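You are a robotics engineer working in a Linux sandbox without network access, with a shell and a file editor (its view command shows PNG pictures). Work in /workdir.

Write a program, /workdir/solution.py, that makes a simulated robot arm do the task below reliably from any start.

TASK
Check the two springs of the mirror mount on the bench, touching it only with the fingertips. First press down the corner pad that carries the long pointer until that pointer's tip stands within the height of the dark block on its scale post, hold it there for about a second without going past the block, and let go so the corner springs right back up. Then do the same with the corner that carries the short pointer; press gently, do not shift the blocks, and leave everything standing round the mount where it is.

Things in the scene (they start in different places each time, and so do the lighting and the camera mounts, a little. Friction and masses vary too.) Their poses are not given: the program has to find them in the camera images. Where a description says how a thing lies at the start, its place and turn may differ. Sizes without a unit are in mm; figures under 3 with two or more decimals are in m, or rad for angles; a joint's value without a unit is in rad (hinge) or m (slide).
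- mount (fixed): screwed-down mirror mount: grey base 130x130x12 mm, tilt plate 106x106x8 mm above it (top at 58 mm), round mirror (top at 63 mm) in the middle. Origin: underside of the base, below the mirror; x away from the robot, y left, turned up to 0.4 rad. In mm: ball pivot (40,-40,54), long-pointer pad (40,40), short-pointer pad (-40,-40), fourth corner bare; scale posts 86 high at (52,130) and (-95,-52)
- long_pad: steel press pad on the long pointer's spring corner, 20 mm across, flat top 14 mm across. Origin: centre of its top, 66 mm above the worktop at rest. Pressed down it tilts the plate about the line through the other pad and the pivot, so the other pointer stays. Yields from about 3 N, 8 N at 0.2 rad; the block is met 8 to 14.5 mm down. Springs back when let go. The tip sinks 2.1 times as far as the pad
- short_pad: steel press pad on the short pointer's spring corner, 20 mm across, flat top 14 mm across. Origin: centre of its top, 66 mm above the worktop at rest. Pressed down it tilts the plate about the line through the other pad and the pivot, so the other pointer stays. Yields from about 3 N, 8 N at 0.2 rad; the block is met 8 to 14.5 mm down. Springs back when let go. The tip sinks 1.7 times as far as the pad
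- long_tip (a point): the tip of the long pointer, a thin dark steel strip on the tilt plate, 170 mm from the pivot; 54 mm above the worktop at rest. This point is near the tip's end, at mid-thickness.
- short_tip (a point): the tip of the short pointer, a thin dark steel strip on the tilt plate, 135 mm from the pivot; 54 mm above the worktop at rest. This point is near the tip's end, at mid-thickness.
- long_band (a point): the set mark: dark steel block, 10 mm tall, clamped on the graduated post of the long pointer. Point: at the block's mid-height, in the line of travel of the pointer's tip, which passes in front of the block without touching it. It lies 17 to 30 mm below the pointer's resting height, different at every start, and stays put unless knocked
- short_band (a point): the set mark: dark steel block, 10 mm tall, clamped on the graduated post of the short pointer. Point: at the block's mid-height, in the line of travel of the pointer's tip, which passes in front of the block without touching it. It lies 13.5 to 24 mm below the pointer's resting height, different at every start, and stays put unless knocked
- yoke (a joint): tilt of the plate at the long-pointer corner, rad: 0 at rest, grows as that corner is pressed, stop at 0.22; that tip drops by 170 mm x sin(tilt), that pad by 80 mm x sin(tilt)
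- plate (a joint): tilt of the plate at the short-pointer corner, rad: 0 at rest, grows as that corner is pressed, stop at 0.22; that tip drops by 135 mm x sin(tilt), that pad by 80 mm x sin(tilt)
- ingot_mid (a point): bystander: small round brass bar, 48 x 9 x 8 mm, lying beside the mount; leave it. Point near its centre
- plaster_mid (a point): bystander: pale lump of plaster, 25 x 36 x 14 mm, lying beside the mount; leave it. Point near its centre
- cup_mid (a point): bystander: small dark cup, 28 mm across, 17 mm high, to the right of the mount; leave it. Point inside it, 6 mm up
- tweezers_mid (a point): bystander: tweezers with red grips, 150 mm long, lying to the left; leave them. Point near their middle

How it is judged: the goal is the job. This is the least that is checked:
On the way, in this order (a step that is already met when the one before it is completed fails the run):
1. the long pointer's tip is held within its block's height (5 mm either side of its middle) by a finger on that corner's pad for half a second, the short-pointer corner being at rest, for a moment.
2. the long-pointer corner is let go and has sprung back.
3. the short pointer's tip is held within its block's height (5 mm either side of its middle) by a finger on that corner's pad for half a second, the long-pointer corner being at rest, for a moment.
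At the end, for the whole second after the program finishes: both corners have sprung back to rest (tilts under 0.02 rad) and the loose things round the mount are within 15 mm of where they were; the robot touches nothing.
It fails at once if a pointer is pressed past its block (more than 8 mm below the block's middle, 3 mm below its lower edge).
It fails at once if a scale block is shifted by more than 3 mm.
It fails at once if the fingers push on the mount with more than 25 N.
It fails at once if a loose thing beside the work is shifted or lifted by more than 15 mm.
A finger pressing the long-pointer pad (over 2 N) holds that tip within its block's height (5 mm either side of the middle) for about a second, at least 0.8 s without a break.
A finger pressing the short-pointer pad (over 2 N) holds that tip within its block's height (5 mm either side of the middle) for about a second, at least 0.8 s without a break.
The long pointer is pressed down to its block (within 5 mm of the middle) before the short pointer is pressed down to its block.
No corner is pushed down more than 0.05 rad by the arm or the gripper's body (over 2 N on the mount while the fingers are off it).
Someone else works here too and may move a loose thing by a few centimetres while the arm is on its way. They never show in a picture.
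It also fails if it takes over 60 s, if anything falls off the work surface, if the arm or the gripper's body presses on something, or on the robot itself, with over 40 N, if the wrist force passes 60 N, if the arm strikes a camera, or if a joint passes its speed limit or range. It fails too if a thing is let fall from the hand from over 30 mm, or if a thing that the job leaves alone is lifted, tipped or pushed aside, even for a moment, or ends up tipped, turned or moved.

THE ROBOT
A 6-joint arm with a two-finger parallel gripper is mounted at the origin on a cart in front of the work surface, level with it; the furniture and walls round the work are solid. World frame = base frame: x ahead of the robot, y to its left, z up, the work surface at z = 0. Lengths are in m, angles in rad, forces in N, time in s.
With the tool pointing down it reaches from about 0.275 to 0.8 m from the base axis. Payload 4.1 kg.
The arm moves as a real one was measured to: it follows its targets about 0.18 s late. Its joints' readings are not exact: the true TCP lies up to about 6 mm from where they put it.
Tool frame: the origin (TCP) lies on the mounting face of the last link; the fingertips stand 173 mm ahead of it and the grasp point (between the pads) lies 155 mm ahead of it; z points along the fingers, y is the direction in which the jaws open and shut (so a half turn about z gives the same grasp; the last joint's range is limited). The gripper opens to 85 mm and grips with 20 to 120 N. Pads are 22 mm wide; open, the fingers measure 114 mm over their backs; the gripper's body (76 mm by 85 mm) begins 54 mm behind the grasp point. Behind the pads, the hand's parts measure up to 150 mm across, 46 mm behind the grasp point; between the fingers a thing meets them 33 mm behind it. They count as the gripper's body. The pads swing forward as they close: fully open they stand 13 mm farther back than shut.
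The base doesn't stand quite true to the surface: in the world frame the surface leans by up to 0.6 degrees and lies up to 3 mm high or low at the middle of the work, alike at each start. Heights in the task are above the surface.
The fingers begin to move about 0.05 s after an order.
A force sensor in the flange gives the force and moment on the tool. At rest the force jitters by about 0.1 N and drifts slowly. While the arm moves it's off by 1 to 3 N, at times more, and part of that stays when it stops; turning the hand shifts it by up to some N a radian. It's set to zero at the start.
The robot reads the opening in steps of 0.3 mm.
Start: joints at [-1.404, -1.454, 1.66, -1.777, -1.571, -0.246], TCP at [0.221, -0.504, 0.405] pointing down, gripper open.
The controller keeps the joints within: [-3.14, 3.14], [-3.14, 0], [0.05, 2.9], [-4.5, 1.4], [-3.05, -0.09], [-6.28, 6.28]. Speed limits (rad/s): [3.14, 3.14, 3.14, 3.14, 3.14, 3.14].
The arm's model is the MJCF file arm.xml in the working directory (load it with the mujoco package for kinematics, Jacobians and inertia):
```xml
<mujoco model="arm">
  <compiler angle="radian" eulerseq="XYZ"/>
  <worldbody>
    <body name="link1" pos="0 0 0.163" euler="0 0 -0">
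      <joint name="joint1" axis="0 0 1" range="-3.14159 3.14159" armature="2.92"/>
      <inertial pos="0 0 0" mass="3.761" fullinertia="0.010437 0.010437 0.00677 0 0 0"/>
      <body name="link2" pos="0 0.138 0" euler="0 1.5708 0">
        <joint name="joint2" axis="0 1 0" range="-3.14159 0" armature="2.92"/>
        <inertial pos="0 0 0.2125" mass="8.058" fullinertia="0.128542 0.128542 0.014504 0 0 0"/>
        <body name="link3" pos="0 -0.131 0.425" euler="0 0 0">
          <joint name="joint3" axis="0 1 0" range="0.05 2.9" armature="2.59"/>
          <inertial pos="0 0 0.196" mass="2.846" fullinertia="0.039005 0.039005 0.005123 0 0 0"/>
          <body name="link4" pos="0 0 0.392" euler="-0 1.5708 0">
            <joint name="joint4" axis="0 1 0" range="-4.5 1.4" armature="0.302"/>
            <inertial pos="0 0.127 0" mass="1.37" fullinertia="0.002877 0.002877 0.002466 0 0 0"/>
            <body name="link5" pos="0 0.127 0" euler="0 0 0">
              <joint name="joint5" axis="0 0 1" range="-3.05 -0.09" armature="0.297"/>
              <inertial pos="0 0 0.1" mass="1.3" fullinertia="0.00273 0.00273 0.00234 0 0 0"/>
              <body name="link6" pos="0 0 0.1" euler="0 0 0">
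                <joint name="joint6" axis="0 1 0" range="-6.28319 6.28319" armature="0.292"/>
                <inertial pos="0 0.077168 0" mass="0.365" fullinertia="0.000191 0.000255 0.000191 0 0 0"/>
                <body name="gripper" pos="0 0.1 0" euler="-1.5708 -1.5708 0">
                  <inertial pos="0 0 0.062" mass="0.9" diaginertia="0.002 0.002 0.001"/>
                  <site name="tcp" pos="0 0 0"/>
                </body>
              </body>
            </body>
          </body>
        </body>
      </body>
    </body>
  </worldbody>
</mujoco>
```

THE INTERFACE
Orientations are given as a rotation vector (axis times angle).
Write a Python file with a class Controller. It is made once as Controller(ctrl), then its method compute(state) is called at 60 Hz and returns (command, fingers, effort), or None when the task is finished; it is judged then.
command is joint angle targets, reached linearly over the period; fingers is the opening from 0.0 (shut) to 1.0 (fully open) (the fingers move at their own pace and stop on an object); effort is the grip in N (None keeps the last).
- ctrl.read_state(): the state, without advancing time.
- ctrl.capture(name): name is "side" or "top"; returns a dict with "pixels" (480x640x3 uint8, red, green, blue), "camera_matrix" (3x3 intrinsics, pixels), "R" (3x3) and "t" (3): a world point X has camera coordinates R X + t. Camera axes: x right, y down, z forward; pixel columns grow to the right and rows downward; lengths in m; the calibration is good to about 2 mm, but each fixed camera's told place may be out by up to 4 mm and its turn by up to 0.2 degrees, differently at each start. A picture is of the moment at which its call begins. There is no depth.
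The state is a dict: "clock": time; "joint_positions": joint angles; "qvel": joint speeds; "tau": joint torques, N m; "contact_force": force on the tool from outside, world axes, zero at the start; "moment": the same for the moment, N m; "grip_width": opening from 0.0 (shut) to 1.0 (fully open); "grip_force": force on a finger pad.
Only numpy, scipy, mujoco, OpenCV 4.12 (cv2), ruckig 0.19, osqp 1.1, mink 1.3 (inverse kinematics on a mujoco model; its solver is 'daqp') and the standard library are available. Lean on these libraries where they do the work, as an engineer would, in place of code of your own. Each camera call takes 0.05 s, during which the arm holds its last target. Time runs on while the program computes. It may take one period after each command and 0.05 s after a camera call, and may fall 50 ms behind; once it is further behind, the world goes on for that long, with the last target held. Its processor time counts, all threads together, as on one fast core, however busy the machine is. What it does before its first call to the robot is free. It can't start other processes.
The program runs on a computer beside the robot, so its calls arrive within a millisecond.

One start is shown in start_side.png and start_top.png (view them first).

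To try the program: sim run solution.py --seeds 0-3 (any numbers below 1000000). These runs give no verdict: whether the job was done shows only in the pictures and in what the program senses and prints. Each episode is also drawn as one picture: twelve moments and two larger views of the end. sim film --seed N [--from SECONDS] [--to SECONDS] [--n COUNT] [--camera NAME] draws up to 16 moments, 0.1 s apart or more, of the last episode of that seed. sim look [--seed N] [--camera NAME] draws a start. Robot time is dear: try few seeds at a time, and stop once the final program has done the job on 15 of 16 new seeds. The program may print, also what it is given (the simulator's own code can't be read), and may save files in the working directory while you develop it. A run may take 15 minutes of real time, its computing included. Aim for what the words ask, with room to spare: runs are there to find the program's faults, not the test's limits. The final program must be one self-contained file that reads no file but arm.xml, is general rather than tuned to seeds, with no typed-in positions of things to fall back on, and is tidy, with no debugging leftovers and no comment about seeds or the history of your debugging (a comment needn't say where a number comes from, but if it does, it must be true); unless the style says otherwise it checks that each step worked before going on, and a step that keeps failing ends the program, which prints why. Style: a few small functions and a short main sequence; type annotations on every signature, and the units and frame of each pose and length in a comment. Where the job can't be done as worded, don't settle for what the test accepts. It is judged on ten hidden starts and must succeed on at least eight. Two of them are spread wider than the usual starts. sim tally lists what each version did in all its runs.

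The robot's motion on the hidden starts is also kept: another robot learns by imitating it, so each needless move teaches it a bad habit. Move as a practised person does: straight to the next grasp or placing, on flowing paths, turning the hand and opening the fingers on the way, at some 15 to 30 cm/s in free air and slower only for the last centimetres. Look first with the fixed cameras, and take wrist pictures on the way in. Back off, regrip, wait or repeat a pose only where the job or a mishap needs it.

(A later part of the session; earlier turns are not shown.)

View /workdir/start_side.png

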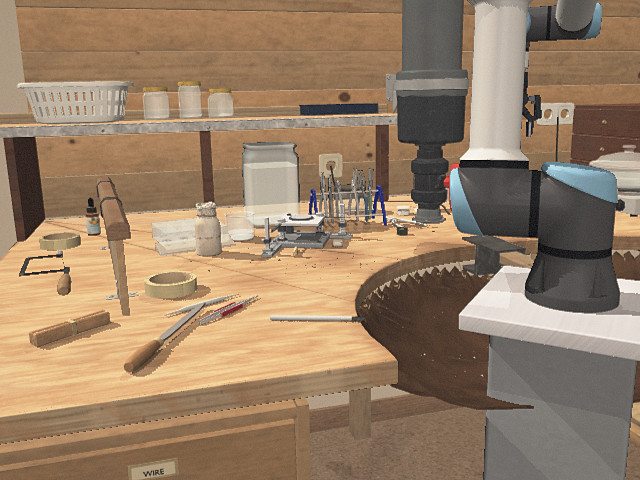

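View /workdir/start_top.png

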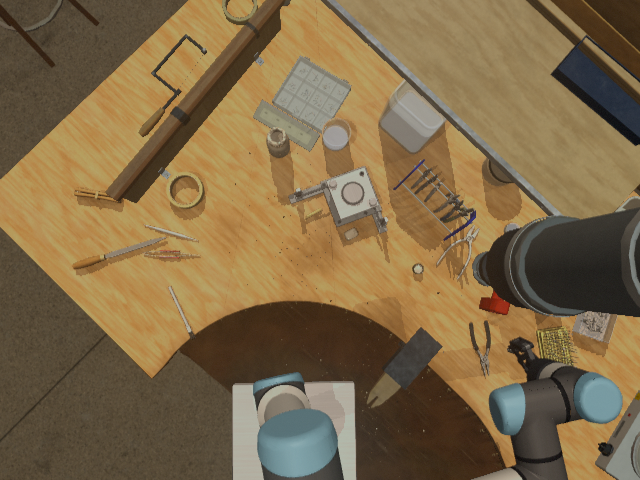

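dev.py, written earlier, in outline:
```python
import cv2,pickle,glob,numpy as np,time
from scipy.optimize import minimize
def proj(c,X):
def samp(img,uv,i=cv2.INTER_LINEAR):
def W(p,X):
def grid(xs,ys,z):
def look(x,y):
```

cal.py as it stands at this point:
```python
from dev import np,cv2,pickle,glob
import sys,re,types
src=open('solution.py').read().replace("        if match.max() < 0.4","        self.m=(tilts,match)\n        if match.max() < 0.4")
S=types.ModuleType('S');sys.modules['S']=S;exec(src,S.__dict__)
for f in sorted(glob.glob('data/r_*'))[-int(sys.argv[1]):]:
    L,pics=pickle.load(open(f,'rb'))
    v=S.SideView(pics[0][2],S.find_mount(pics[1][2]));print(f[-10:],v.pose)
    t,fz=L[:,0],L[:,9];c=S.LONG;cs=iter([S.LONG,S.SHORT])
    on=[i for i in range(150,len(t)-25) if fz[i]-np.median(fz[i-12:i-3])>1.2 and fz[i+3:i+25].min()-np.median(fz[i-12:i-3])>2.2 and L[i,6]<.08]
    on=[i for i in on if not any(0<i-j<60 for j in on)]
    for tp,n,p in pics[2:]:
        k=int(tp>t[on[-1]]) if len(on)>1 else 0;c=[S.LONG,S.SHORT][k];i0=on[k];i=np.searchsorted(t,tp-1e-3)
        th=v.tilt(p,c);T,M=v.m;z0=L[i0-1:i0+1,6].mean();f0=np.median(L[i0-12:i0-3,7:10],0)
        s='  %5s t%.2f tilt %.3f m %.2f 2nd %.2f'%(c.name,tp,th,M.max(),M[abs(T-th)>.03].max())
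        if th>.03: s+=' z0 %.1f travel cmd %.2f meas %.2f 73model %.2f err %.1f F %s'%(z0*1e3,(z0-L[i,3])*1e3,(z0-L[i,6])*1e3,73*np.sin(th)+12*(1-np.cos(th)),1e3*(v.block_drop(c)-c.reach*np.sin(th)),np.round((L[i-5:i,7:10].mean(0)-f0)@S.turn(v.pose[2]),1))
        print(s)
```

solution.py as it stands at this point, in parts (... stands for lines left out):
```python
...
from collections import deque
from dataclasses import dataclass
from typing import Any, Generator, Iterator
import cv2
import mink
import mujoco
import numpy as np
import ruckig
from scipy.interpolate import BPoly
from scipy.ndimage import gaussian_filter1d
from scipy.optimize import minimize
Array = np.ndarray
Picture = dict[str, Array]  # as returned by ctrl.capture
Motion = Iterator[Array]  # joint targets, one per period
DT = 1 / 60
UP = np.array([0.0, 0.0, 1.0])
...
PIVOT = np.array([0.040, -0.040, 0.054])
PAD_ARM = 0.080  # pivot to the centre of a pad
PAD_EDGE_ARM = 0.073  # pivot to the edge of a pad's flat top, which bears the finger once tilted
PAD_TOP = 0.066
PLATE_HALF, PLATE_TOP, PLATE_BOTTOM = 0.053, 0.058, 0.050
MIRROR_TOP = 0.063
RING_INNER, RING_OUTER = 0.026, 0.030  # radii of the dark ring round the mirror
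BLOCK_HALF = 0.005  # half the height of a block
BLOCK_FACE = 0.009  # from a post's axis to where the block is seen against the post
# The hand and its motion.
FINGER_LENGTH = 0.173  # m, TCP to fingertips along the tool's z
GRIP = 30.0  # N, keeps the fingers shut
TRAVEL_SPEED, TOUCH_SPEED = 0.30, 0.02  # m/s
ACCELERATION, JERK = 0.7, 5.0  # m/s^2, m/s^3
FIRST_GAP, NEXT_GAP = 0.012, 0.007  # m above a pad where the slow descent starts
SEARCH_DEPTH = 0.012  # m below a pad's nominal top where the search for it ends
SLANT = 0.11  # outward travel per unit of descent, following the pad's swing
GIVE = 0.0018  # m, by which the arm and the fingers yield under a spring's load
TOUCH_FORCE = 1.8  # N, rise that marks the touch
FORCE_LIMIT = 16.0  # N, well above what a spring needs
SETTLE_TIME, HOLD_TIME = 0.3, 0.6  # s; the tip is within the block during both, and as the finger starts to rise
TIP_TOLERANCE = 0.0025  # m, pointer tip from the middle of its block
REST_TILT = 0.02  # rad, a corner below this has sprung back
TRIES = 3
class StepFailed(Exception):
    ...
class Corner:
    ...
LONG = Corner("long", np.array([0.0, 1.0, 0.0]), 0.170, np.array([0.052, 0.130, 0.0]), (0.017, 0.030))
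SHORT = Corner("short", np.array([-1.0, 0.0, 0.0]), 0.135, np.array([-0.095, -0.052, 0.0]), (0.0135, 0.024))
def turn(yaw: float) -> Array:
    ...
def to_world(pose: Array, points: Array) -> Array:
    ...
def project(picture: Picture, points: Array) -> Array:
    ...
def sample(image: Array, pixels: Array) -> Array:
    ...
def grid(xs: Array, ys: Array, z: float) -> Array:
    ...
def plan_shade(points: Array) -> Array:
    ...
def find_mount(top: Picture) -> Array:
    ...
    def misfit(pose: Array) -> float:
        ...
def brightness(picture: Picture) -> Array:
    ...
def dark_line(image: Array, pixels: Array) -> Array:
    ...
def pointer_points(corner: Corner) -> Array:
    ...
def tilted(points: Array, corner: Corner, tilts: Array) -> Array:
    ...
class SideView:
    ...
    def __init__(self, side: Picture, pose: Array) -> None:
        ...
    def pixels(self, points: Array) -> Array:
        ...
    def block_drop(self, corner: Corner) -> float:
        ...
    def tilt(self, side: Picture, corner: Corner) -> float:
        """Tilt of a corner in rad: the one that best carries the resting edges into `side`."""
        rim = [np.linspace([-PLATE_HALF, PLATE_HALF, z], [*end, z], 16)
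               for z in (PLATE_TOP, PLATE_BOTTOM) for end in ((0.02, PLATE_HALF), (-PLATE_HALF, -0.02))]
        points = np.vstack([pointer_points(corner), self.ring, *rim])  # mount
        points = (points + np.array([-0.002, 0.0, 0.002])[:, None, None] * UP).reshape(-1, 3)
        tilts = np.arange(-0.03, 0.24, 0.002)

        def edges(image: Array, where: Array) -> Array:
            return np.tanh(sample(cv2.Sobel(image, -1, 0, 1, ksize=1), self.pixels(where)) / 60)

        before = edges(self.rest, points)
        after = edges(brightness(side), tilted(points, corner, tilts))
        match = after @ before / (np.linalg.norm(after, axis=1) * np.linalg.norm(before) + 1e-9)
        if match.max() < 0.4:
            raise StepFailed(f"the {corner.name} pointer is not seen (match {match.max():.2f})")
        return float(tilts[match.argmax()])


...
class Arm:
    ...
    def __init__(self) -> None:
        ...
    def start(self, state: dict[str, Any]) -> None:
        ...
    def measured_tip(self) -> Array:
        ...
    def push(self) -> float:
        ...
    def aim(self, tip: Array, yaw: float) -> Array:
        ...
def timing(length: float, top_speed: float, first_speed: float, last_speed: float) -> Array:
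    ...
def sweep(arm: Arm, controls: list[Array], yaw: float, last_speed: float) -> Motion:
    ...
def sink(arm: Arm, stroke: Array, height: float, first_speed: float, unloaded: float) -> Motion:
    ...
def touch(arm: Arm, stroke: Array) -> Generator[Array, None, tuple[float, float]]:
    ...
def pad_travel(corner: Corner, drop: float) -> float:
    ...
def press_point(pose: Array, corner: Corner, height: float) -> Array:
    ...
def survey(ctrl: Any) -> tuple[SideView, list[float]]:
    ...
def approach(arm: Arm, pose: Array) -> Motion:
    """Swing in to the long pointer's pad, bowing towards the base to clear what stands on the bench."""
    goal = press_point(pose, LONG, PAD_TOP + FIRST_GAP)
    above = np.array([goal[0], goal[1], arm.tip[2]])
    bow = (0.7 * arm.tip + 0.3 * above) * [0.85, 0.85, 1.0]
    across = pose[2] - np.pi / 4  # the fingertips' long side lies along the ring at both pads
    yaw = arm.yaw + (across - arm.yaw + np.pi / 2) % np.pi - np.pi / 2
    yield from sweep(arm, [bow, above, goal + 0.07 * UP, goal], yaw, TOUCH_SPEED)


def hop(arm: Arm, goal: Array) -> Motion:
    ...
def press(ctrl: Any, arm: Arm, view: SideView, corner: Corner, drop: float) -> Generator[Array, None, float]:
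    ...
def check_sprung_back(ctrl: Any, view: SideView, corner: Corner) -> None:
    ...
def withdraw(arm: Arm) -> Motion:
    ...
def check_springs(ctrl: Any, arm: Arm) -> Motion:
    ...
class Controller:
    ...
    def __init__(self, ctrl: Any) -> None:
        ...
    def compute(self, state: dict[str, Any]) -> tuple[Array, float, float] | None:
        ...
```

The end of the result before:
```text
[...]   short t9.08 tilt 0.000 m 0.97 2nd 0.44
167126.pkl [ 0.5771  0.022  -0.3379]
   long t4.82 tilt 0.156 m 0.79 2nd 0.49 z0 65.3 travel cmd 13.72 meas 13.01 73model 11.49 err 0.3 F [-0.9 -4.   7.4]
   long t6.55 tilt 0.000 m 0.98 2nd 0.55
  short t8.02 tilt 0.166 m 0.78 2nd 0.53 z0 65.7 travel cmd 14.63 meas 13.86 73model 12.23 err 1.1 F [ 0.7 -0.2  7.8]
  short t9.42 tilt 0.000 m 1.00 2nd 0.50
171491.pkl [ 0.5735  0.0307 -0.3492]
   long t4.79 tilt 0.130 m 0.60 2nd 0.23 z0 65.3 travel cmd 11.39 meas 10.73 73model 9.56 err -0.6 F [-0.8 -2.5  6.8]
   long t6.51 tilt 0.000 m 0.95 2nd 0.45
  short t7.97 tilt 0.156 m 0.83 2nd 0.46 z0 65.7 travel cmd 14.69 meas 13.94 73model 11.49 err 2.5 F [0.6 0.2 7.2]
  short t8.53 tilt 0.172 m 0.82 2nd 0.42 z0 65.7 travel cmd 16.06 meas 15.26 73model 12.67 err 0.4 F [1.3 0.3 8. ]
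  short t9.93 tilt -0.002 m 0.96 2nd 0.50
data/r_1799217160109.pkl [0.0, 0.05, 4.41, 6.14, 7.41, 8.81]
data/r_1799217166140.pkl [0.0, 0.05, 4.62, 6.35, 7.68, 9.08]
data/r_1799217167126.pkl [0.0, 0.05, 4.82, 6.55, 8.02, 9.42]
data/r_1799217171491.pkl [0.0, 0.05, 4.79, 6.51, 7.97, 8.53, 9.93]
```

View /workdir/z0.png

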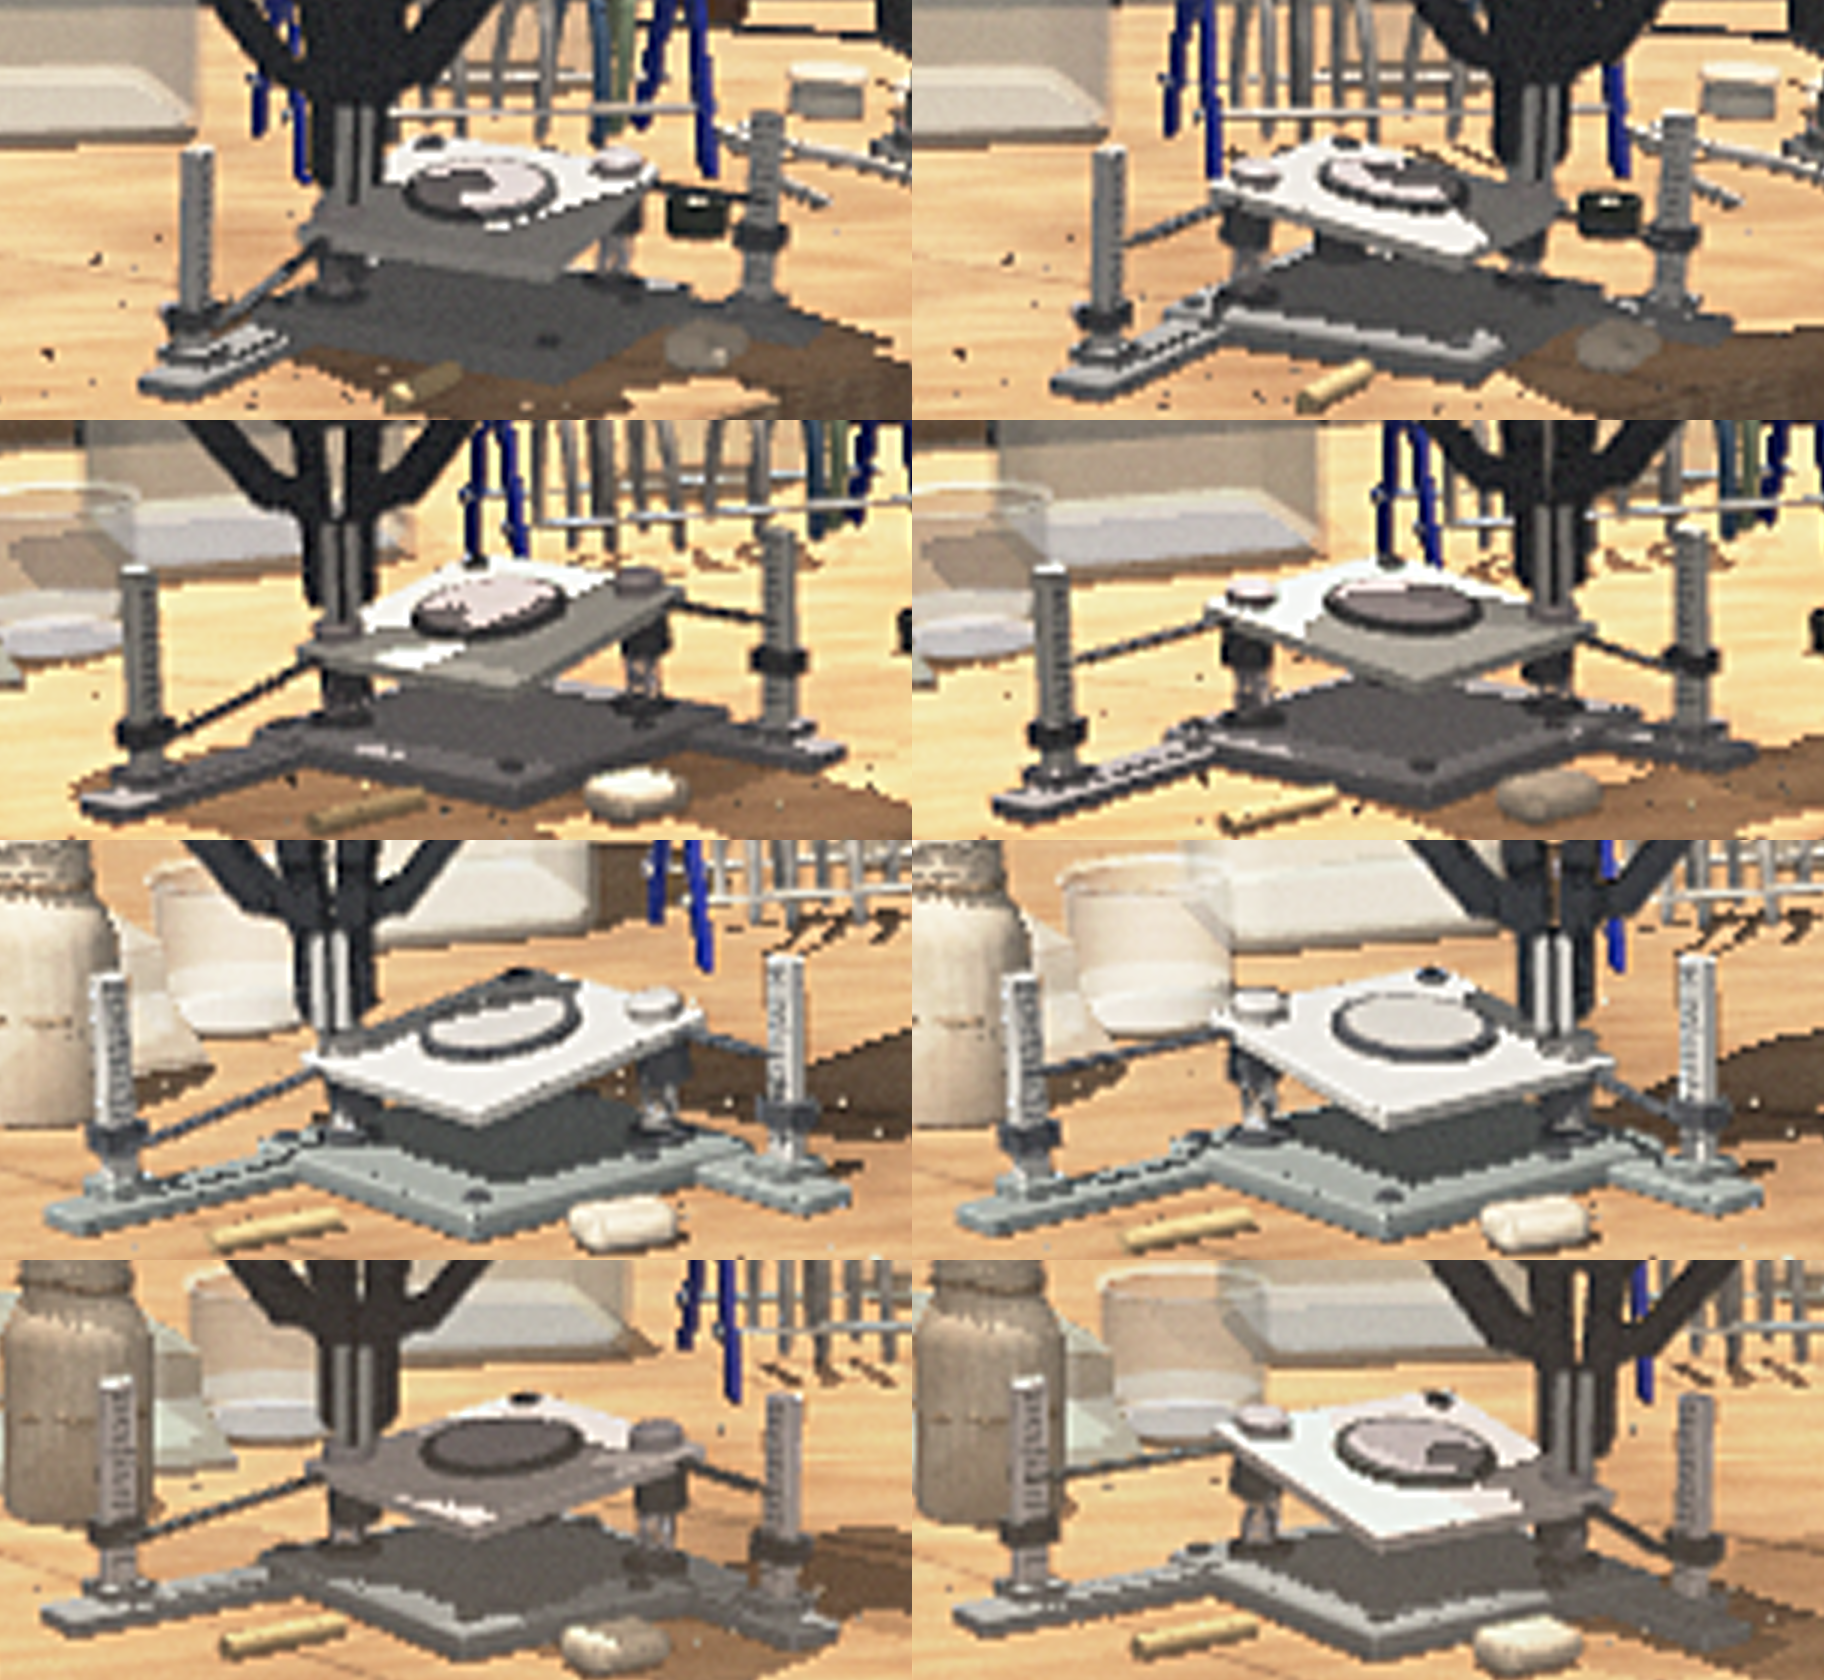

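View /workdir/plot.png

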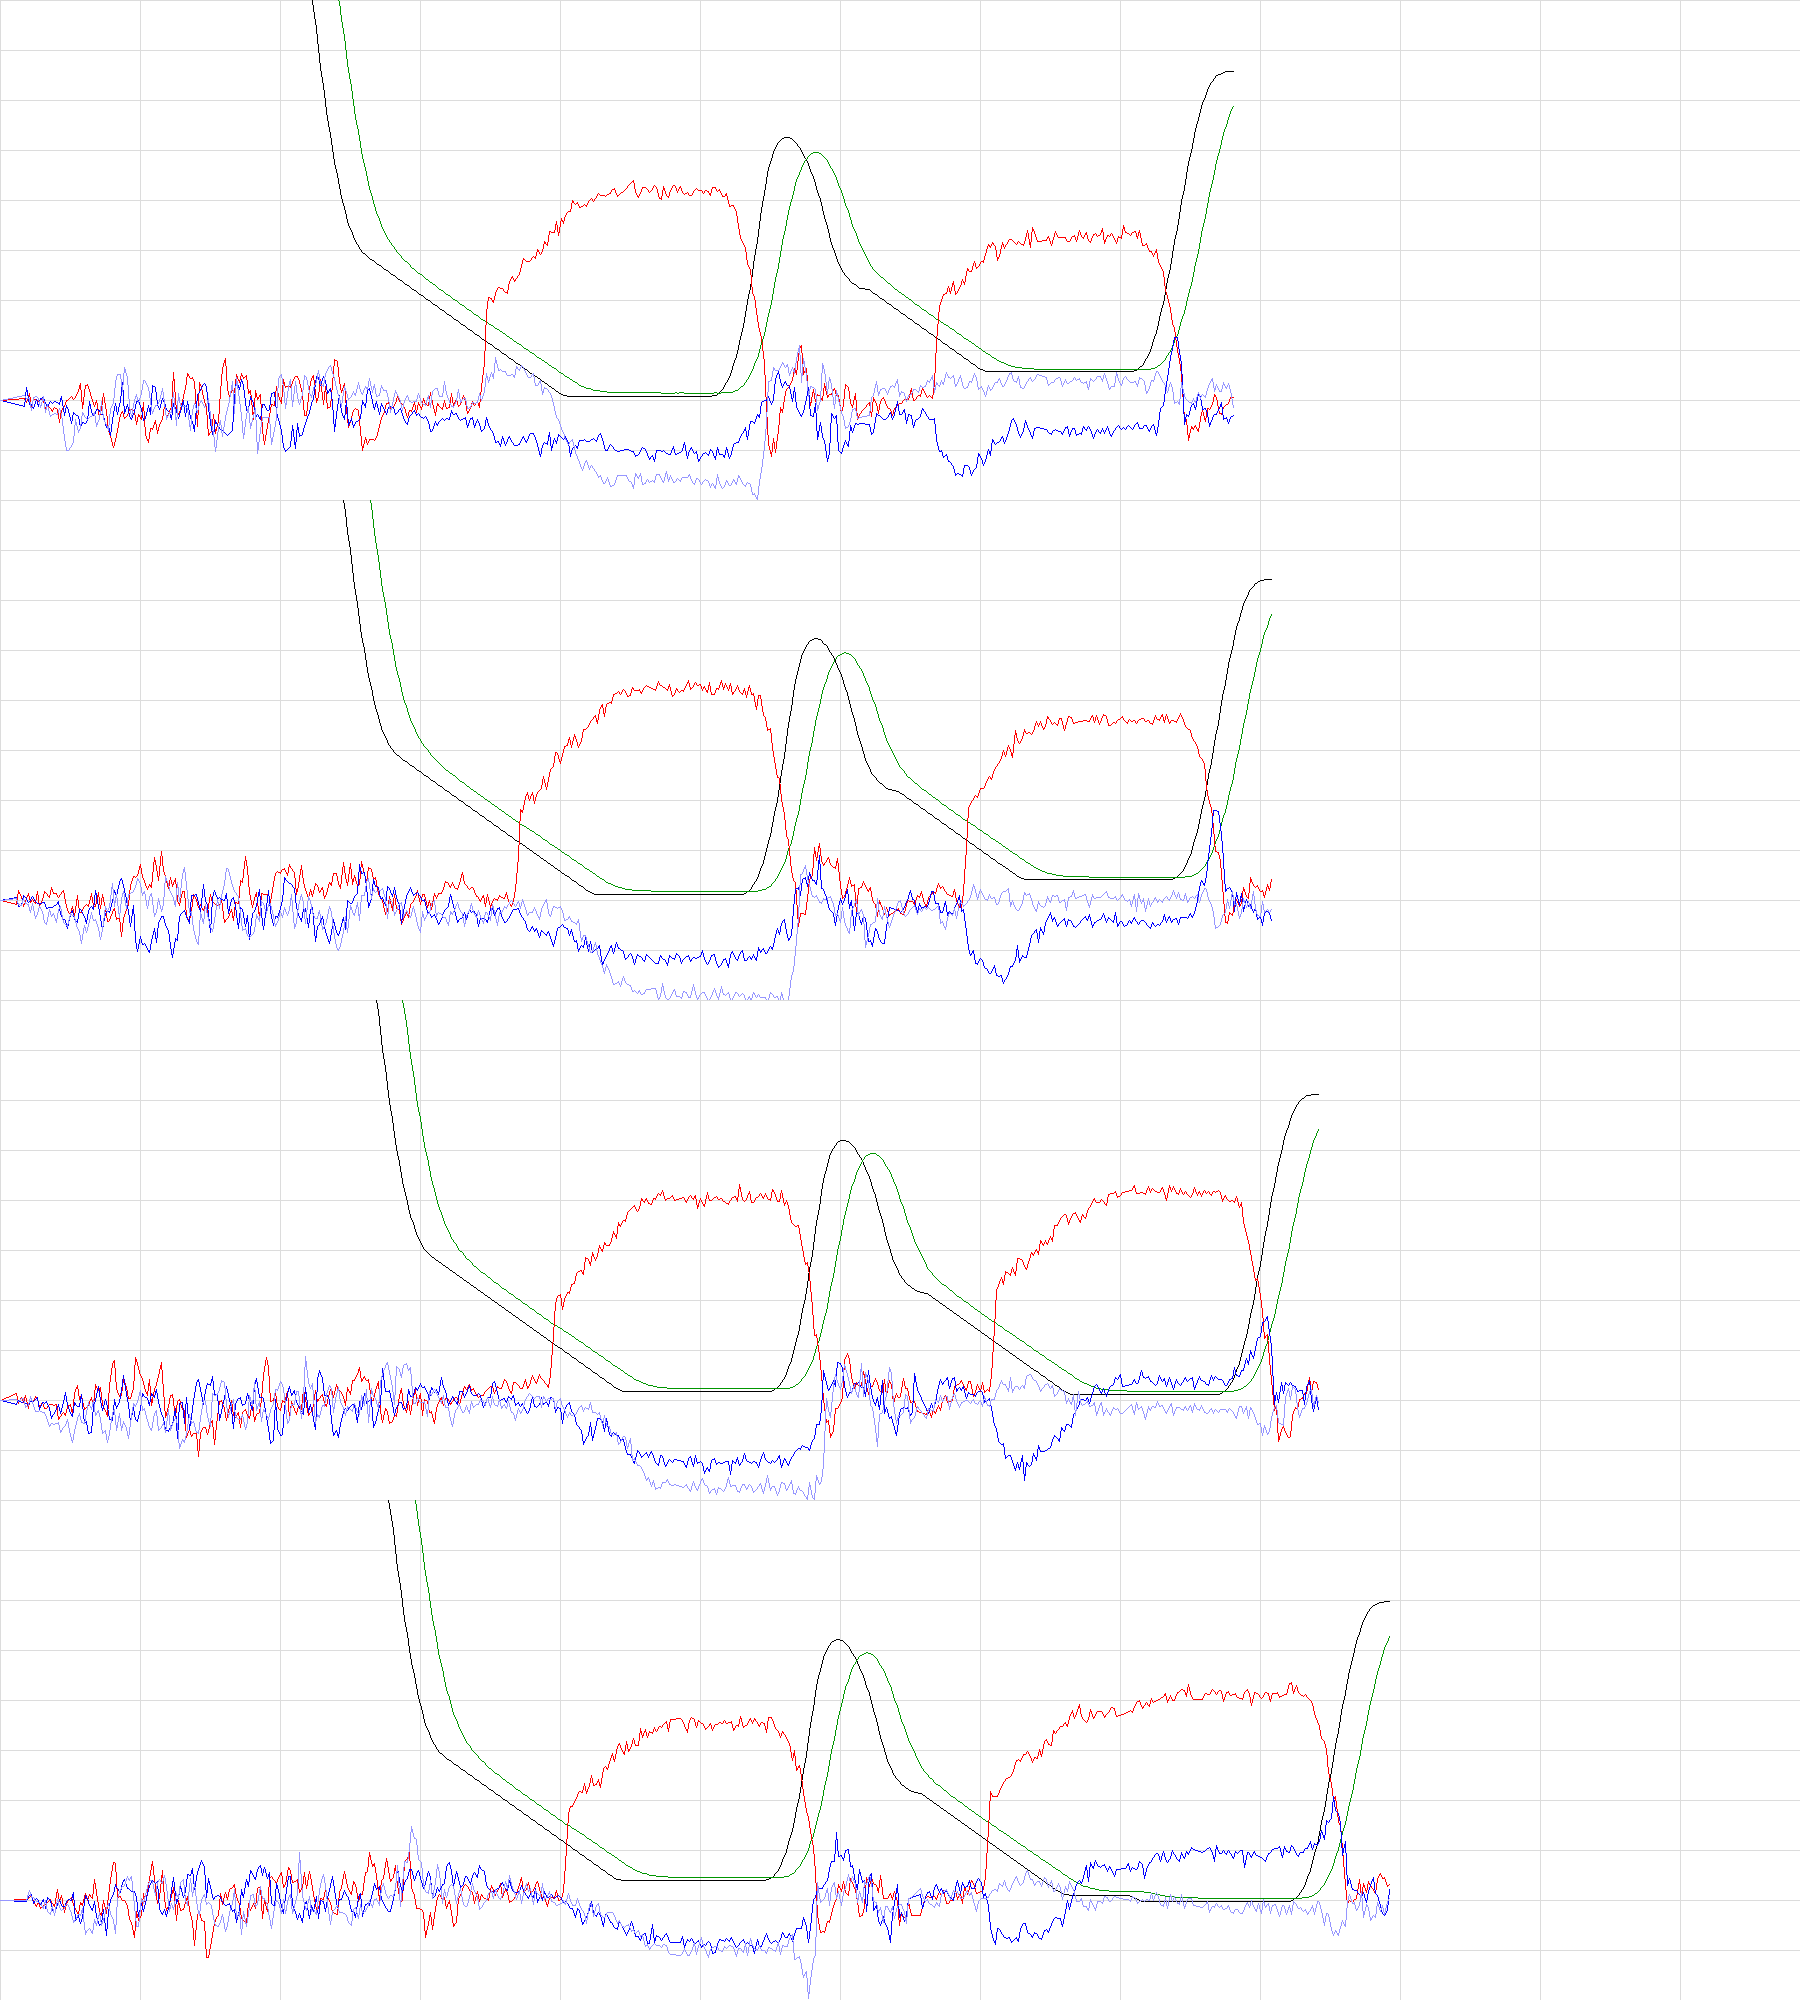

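```bash
cd /workdir; cat > off.py <<'E'
from dev import np,pickle,glob
import solution as S,sys
for f in sorted(glob.glob('data/r_*'))[-int(sys.argv[1]):]:
    L,pics=pickle.load(open(f,'rb'));p=S.find_mount(pics[1][2]);t,fz=L[:,0],L[:,9];v=S.SideView(pics[0][2],p)
    on=[i for i in range(150,len(t)-25) if fz[i]-np.median(fz[i-12:i-3])>1.2 and fz[i+3:i+25].min()-np.median(fz[i-12:i-3])>2.2 and L[i,6]<.08]
    on=[i for i in on if not any(0<i-j<60 for j in on)];o=[]
    for i,c in zip(on,(S.LONG,S.SHORT)):
        w=L[i+45:i+75,7:13].mean(0)-L[i-14:i-2,7:13].mean(0);F,M=w[:3],w[3:];z=-.173
        r=np.array([(z*F[0]-M[1])/F[2],(M[0]+z*F[1])/F[2],0])
        tip=L[i+60,4:7];exp=S.to_world(p,S.PIVOT+.074*c.heading)
        o.append(np.round(((exp-tip-r)@S.turn(p[2]))[:2]*1e3,1));o.append(np.round(r@S.turn(p[2])*1e3,1)[:2])
    print(np.round(p,3),v.shift,'finger error, contact in tool:',*o)
E
python off.py 6
python - <<'E'
import re
s=open('/workdir/solution.py').read()
s=s.replace("np.tanh(sample(cv2.Sobel(image, -1, 0, 1, ksize=1), self.pixels(where)) / 60)","np.tanh(sample(cv2.Sobel(cv2.log(image + 10), -1, 0, 1, ksize=1), self.pixels(where)) / 0.3)")
open('/workdir/solution.py','w').write(s)
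E
python cal.py 6 | cut -c1-50
python - <<'E'
import numpy as np,solution as S,pickle,glob
st=pickle.load(open(sorted(glob.glob('data/g_*'))[0],'rb'))['state']
for p in [(.56,-.19,-.4),(.66,-.2,.5),(.7,-.1,0),(.45,-.24,-.5),(.6,-.25,-.5),(.7,.15,.5),(.42,.1,0),(.42,-.1,-.5)]:
    p=np.array(p);a=S.Arm();a.start(st);cl=[];Q=[]
    def go(m):
        for q in m:
            Q.append(q.copy());x=a.commanded.data.xpos;pts=np.vstack([np.linspace(x[i],x[i+1],8) for i in range(3,7)])
            cl.append(np.hypot(pts[:,0]-.45,pts[:,1]+.52).min()-.09-.07)
    go(S.approach(a,p));c1=min(cl);cl=[];go(S.hop(a,S.press_point(p,S.SHORT,.07)))
    print(p,'clear %.3f %.3f'%(c1,min(cl)),'vmax %.2f'%(abs(np.diff(Q,axis=0)).max()*60),np.round(Q[-1],2))
E
```

```text
[0.55  0.077 0.36 ] [ 0.75 -0.25] finger error, contact in tool: [ 16.3 -69.2] [-16.5  66.3] [103.1   2. ] [-100.3   -1.9]
[ 0.565 -0.184 -0.393] [1.   3.25] finger error, contact in tool: [ 16.6 -55.9] [-16.9  52.9] [105.5  13. ] [-102.8  -13. ]
[ 0.489 -0.125  0.07 ] [-0.75 -1.5 ] finger error, contact in tool: [12.9 45.2] [-13.3 -50. ] [  6.1 -18.7] [-2.1 18.9]
[ 0.55  -0.059 -0.172] [0. 0.] finger error, contact in tool: [18.5 45.4] [-18.9 -50.4] [2.1 4.3] [ 2.  -4.2]
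[ 0.577  0.022 -0.338] [-0.75  2.5 ] finger error, contact in tool: [28.  64.2] [-28.4 -69.2] [-13.6   4. ] [17.7 -4. ]
[ 0.574  0.031 -0.349] [-1.75  2.  ] finger error, contact in tool: [14.4 42.5] [-14.8 -47.4] [-20.4   5.3] [24.6 -5.4]
974071.pkl [0.5504 0.077  0.3601]
   long t4.83 tilt 0.096 m 0.69 2nd 0.49 z0 65.3 t
   long t5.42 tilt 0.122 m 0.64 2nd 0.44 z0 65.3 t
   long t7.23 tilt 0.000 m 0.78 2nd 0.44
  short t8.28 tilt 0.078 m 0.73 2nd 0.30 z0 65.7 t
  short t8.85 tilt 0.096 m 0.65 2nd 0.29 z0 65.7 t
  short t10.35 tilt -0.002 m 0.80 2nd 0.30
974897.pkl [ 0.5653 -0.1837 -0.3935]
   long t4.13 tilt 0.094 m 0.78 2nd 0.29 z0 66.0 t
   long t4.70 tilt 0.112 m 0.75 2nd 0.36 z0 66.0 t
   long t6.52 tilt 0.000 m 0.96 2nd 0.58
  short t7.83 tilt 0.150 m 0.73 2nd 0.39 z0 66.3 t
  short t8.40 tilt 0.164 m 0.69 2nd 0.44 z0 66.3 t
  short t9.90 tilt -0.002 m 0.97 2nd 0.59
160109.pkl [ 0.4887 -0.1255  0.0699]
   long t4.41 tilt 0.168 m 0.48 2nd 0.30 z0 66.0 t
   long t6.14 tilt 0.000 m 0.92 2nd 0.40
  short t7.41 tilt 0.118 m 0.41 2nd 0.34 z0 66.3 t
  short t8.81 tilt -0.002 m 0.91 2nd 0.54
166140.pkl [ 0.5495 -0.0586 -0.1716]
   long t4.62 tilt 0.162 m 0.81 2nd 0.36 z0 65.7 t
   long t6.35 tilt 0.000 m 0.98 2nd 0.47
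  short t7.68 tilt 0.134 m 0.89 2nd 0.42 z0 66.0 t
  short t9.08 tilt 0.000 m 0.98 2nd 0.46
167126.pkl [ 0.5771  0.022  -0.3379]
   long t4.82 tilt 0.154 m 0.76 2nd 0.45 z0 65.3 t
   long t6.55 tilt 0.000 m 0.98 2nd 0.52
  short t8.02 tilt 0.164 m 0.72 2nd 0.51 z0 65.7 t
  short t9.42 tilt 0.000 m 1.00 2nd 0.48
171491.pkl [ 0.5735  0.0307 -0.3492]
   long t4.79 tilt 0.130 m 0.63 2nd 0.30 z0 65.3 t
   long t6.51 tilt 0.000 m 0.96 2nd 0.44
  short t7.97 tilt 0.156 m 0.80 2nd 0.37 z0 65.7 t
  short t8.53 tilt 0.170 m 0.78 2nd 0.36 z0 65.7 t
  short t9.93 tilt -0.002 m 0.96 2nd 0.45
[ 0.56 -0.19 -0.4 ] clear 0.033 0.116 vmax 0.65 [-0.64 -1.29  1.91 -2.19 -1.57  0.55]
[ 0.66 -0.2   0.5 ] clear 0.026 0.058 vmax 0.61 [-0.57 -0.99  1.46 -2.04 -1.57 -0.28]
[ 0.7 -0.1  0. ] clear 0.031 0.151 vmax 0.62 [-0.41 -1.03  1.52 -2.06 -1.57  0.38]
[ 0.45 -0.24 -0.5 ] clear 0.045 0.107 vmax 0.77 [-0.86 -1.46  2.13 -2.24 -1.57  0.43]
[ 0.6  -0.25 -0.5 ] clear 0.009 0.060 vmax 0.71 [-0.67 -1.17  1.74 -2.14 -1.57  0.61]
[0.7  0.15 0.5 ] clear 0.056 0.342 vmax 0.70 [-0.05 -1.    1.46 -2.04 -1.57  0.23]
[0.42 0.1  0.  ] clear 0.069 0.351 vmax 0.86 [-0.2  -1.67  2.34 -2.24 -1.57  0.59]
[ 0.42 -0.1  -0.5 ] clear 0.066 0.225 vmax 0.82 [-0.66 -1.68  2.34 -2.24 -1.57  0.62]
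```

```bash
cd /workdir; sed -i 's/z=-.173/z=-.273/' off.py; python off.py 6
for e in "image, -1, 0, 1, ksize=1), self.pixels(where)) / 15" "image, -1, 0, 1, ksize=1), self.pixels(where)) / 30" "image, -1, 0, 1, ksize=1), self.pixels(where)) / 60"; do
sed -i "s|return np.tanh(sample(cv2.Sobel(.*|return np.tanh(sample(cv2.Sobel($e)|" solution.py; echo $e; python cal.py 6 | grep z0 | awk '{printf "%s:%s/%s ",$4,$6,$8} END{print ""}'; done
cat > clr.py <<'E'
import numpy as np,solution as S,pickle,glob
st=pickle.load(open(sorted(glob.glob('data/g_*'))[0],'rb'))['state']
for p in [(.56,-.19,-.4),(.66,-.2,.5),(.7,-.1,0),(.45,-.24,-.5),(.6,-.25,-.5),(.7,.15,.5),(.42,.1,0),(.42,-.1,-.5)]:
    p=np.array(p);a=S.Arm();a.start(st);cl=[];Q=[];T=[]
    for q in S.approach(a,p):
        Q.append(q.copy());T.append(a.tip);x=a.commanded.data.xpos;pts=np.vstack([np.linspace(x[i],x[i+1],8) for i in range(3,7)])
        cl.append(np.hypot(pts[:,0]-.45,pts[:,1]+.52).min()-.09-.07)
    T=np.array(T);d=np.linalg.norm(T[:,:2]-T[-1,:2],axis=1)
    print(p,'clear %.3f'%min(cl),'rmin %.2f len ratio %.2f'%(np.hypot(T[:,0],T[:,1]).min(),np.linalg.norm(np.diff(T,axis=0),axis=1).sum()/np.linalg.norm(T[0]-T[-1])),'z at 20,10,5cm',[round(T[np.argmax(d<k),2],3) for k in(.2,.1,.05)])
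E
python clr.py; sed -i 's/bow = (0.7 \* arm.tip + 0.3 \* above) \* \[0.85, 0.85, 1.0\]/bow = (0.7 * arm.tip + 0.3 * above) * [0.7, 0.7, 1.0]/' solution.py; python clr.py
```

```text
[0.55  0.077 0.36 ] [ 0.75 -0.25] finger error, contact in tool: [0.2 5.2] [-0.4 -8.2] [ 2.5 14.4] [  0.3 -14.3]
[ 0.565 -0.184 -0.393] [1.   3.25] finger error, contact in tool: [-2.1 14.8] [  1.9 -17.8] [12.  18.2] [ -9.2 -18.2]
[ 0.489 -0.125  0.07 ] [-0.75 -1.5 ] finger error, contact in tool: [-3.9 10.1] [  3.5 -14.9] [ -2.5 -12.5] [ 6.5 12.7]
[ 0.55  -0.059 -0.172] [0. 0.] finger error, contact in tool: [4.9 4.1] [-5.3 -9. ] [-8.  11.7] [ 12.1 -11.6]
[ 0.577  0.022 -0.338] [-0.75  2.5 ] finger error, contact in tool: [13.9  9.8] [-14.3 -14.8] [-6.8  2.4] [11.  -2.5]
[ 0.574  0.031 -0.349] [-1.75  2.  ] finger error, contact in tool: [-0.8  4.7] [ 0.4 -9.6] [-9.8  7.5] [14.  -7.5]
image, -1, 0, 1, ksize=1), self.pixels(where)) / 15
0.092:0.59/0.39 0.120:0.53/0.38 0.074:0.66/0.31 0.094:0.55/0.32 0.092:0.68/0.26 0.110:0.65/0.25 0.140:0.67/0.47 0.160:0.62/0.43 
image, -1, 0, 1, ksize=1), self.pixels(where)) / 30
0.094:0.65/0.45 0.124:0.60/0.44 0.076:0.69/0.30 0.096:0.59/0.31 0.094:0.73/0.24 0.112:0.70/0.31 0.150:0.71/0.41 0.162:0.67/0.45 0.168:0.44/0.28 0.118:0.45/0.34 0.164:0.80/0.36 0.134:0.88/0.43 0.154:0.76/0.46 0.164:0.72/0.53 0.130:0.57/0.24 0.156:0.77/0.39 0.170:0.75/0.37 
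image, -1, 0, 1, ksize=1), self.pixels(where)) / 60
0.094:0.70/0.44 0.124:0.67/0.45 0.080:0.71/0.29 0.098:0.63/0.28 0.094:0.76/0.26 0.114:0.74/0.35 0.150:0.77/0.43 0.166:0.74/0.44 0.168:0.49/0.29 0.118:0.52/0.34 0.164:0.83/0.38 0.136:0.90/0.46 0.156:0.79/0.49 0.166:0.78/0.53 0.130:0.60/0.23 0.156:0.83/0.46 0.172:0.82/0.42 
[ 0.56 -0.19 -0.4 ] clear 0.033 rmin 0.49 len ratio 1.10 z at 20,10,5cm [np.float64(0.216), np.float64(0.193), np.float64(0.171)]
[ 0.66 -0.2   0.5 ] clear 0.026 rmin 0.50 len ratio 1.09 z at 20,10,5cm [np.float64(0.212), np.float64(0.19), np.float64(0.168)]
[ 0.7 -0.1  0. ] clear 0.031 rmin 0.50 len ratio 1.08 z at 20,10,5cm [np.float64(0.207), np.float64(0.185), np.float64(0.164)]
[ 0.45 -0.24 -0.5 ] clear 0.045 rmin 0.48 len ratio 1.14 z at 20,10,5cm [np.float64(0.223), np.float64(0.203), np.float64(0.18)]
[ 0.6  -0.25 -0.5 ] clear 0.009 rmin 0.52 len ratio 1.11 z at 20,10,5cm [np.float64(0.216), np.float64(0.193), np.float64(0.171)]
[0.7  0.15 0.5 ] clear 0.056 rmin 0.44 len ratio 1.06 z at 20,10,5cm [np.float64(0.2), np.float64(0.178), np.float64(0.158)]
[0.42 0.1  0.  ] clear 0.069 rmin 0.36 len ratio 1.07 z at 20,10,5cm [np.float64(0.209), np.float64(0.186), np.float64(0.164)]
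[ 0.42 -0.1  -0.5 ] clear 0.066 rmin 0.43 len ratio 1.11 z at 20,10,5cm [np.float64(0.218), np.float64(0.197), np.float64(0.175)]
[ 0.56 -0.19 -0.4 ] clear 0.065 rmin 0.46 len ratio 1.14 z at 20,10,5cm [np.float64(0.215), np.float64(0.192), np.float64(0.17)]
[ 0.66 -0.2   0.5 ] clear 0.058 rmin 0.47 len ratio 1.12 z at 20,10,5cm [np.float64(0.211), np.float64(0.188), np.float64(0.168)]
[ 0.7 -0.1  0. ] clear 0.059 rmin 0.46 len ratio 1.10 z at 20,10,5cm [np.float64(0.206), np.float64(0.184), np.float64(0.163)]
[ 0.45 -0.24 -0.5 ] clear 0.070 rmin 0.45 len ratio 1.18 z at 20,10,5cm [np.float64(0.223), np.float64(0.202), np.float64(0.179)]
[ 0.6  -0.25 -0.5 ] clear 0.043 rmin 0.48 len ratio 1.14 z at 20,10,5cm [np.float64(0.214), np.float64(0.191), np.float64(0.169)]
[0.7  0.15 0.5 ] clear 0.069 rmin 0.41 len ratio 1.07 z at 20,10,5cm [np.float64(0.2), np.float64(0.178), np.float64(0.158)]
[0.42 0.1  0.  ] clear 0.070 rmin 0.34 len ratio 1.09 z at 20,10,5cm [np.float64(0.21), np.float64(0.187), np.float64(0.165)]
[ 0.42 -0.1  -0.5 ] clear 0.070 rmin 0.40 len ratio 1.14 z at 20,10,5cm [np.float64(0.219), np.float64(0.198), np.float64(0.175)]
Traceback (most recent call last):
  File "/workdir/cal.py", line 13, in <module>
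    th=v.tilt(p,c);T,M=v.m;z0=L[i0-1:i0+1,6].mean();f0=np.median(L[i0-12:i0-3,7:10],0)
  File "<string>", line 225, in tilt
S.StepFailed: the long pointer is not seen (match 0.38)
```

```bash
cd /workdir; sed -i 's/match.max() < 0.4/match.max() < 0.3/' solution.py; sed -i 's/< 0.4/< 0.3/g' cal.py
for e in 120 2000 90; do
sed -i "s|self.pixels(where)) / [0-9]*)|self.pixels(where)) / $e)|" solution.py; echo $e; python cal.py 6 | grep z0 | awk '{printf "%s:%s/%s ",$4,$6,$8} END{print ""}'; done
sed -i 's/^SLANT = 0.11/SLANT = 0.09/; s/^GIVE = 0.0018/GIVE = 0.002/' solution.py
python - <<'E'
from dev import np,cv2,pickle,glob,samp
import solution as S
T=[]
for f in sorted(glob.glob('data/r_*')):
    L,pics=pickle.load(open(f,'rb'));p=S.find_mount(pics[1][2]);v=S.SideView(pics[0][2],p)
    for (t,n,im),c in zip((pics[2],pics[-2]),(S.LONG,S.SHORT)):
        tip=L[np.searchsorted(L[:,0],t-1e-3),4:7];m=(tip-[p[0],p[1],0])@S.turn(p[2])
        u,w=v.pixels(m);k=12
        a=samp(im['pixels'][...,::-1].copy(),np.stack(np.meshgrid(u+np.arange(-18,18,1/k),w+np.arange(-24,12,1/k)),-1),cv2.INTER_CUBIC)
        a=(255*(a/255.)**.6).astype(np.uint8)
        box=m+np.array([[1,1,0],[1,-1,0],[-1,-1,0],[-1,1,0]])*[.011,.0075,0]@S.turn(-np.pi/4).T
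        cv2.polylines(a,[((v.pixels(box)-[u-18,w-24])*k).astype(np.int32)],True,(0,255,0));T.append(a)
cv2.imwrite('z.png',np.vstack([np.hstack(T[i:i+4]) for i in (0,4,8)]))
E
```

View /workdir/z.png

```text
120
0.096:0.73/0.46 0.124:0.71/0.44 0.080:0.72/0.31 0.100:0.66/0.29 0.096:0.77/0.29 0.114:0.75/0.34 0.150:0.81/0.45 0.168:0.79/0.45 0.170:0.51/0.31 0.120:0.58/0.37 0.164:0.82/0.37 0.136:0.90/0.43 0.156:0.81/0.49 0.164:0.81/0.58 0.132:0.60/0.21 0.158:0.87/0.47 0.172:0.85/0.47 
2000
0.096:0.73/0.45 0.126:0.72/0.47 0.082:0.72/0.32 0.100:0.66/0.30 0.096:0.77/0.29 0.114:0.74/0.33 0.150:0.83/0.48 0.168:0.81/0.45 0.170:0.51/0.32 0.120:0.63/0.37 0.162:0.79/0.32 0.136:0.88/0.40 0.156:0.82/0.49 0.164:0.83/0.59 0.132:0.59/0.20 0.158:0.88/0.51 0.172:0.87/0.50 
90
0.096:0.72/0.47 0.124:0.70/0.45 0.080:0.72/0.29 0.100:0.65/0.29 0.096:0.77/0.29 0.114:0.75/0.35 0.150:0.80/0.44 0.168:0.77/0.44 0.170:0.50/0.31 0.118:0.56/0.34 0.164:0.83/0.37 0.136:0.91/0.44 0.156:0.80/0.49 0.164:0.80/0.57 0.132:0.61/0.22 0.158:0.86/0.46 0.172:0.84/0.45
```

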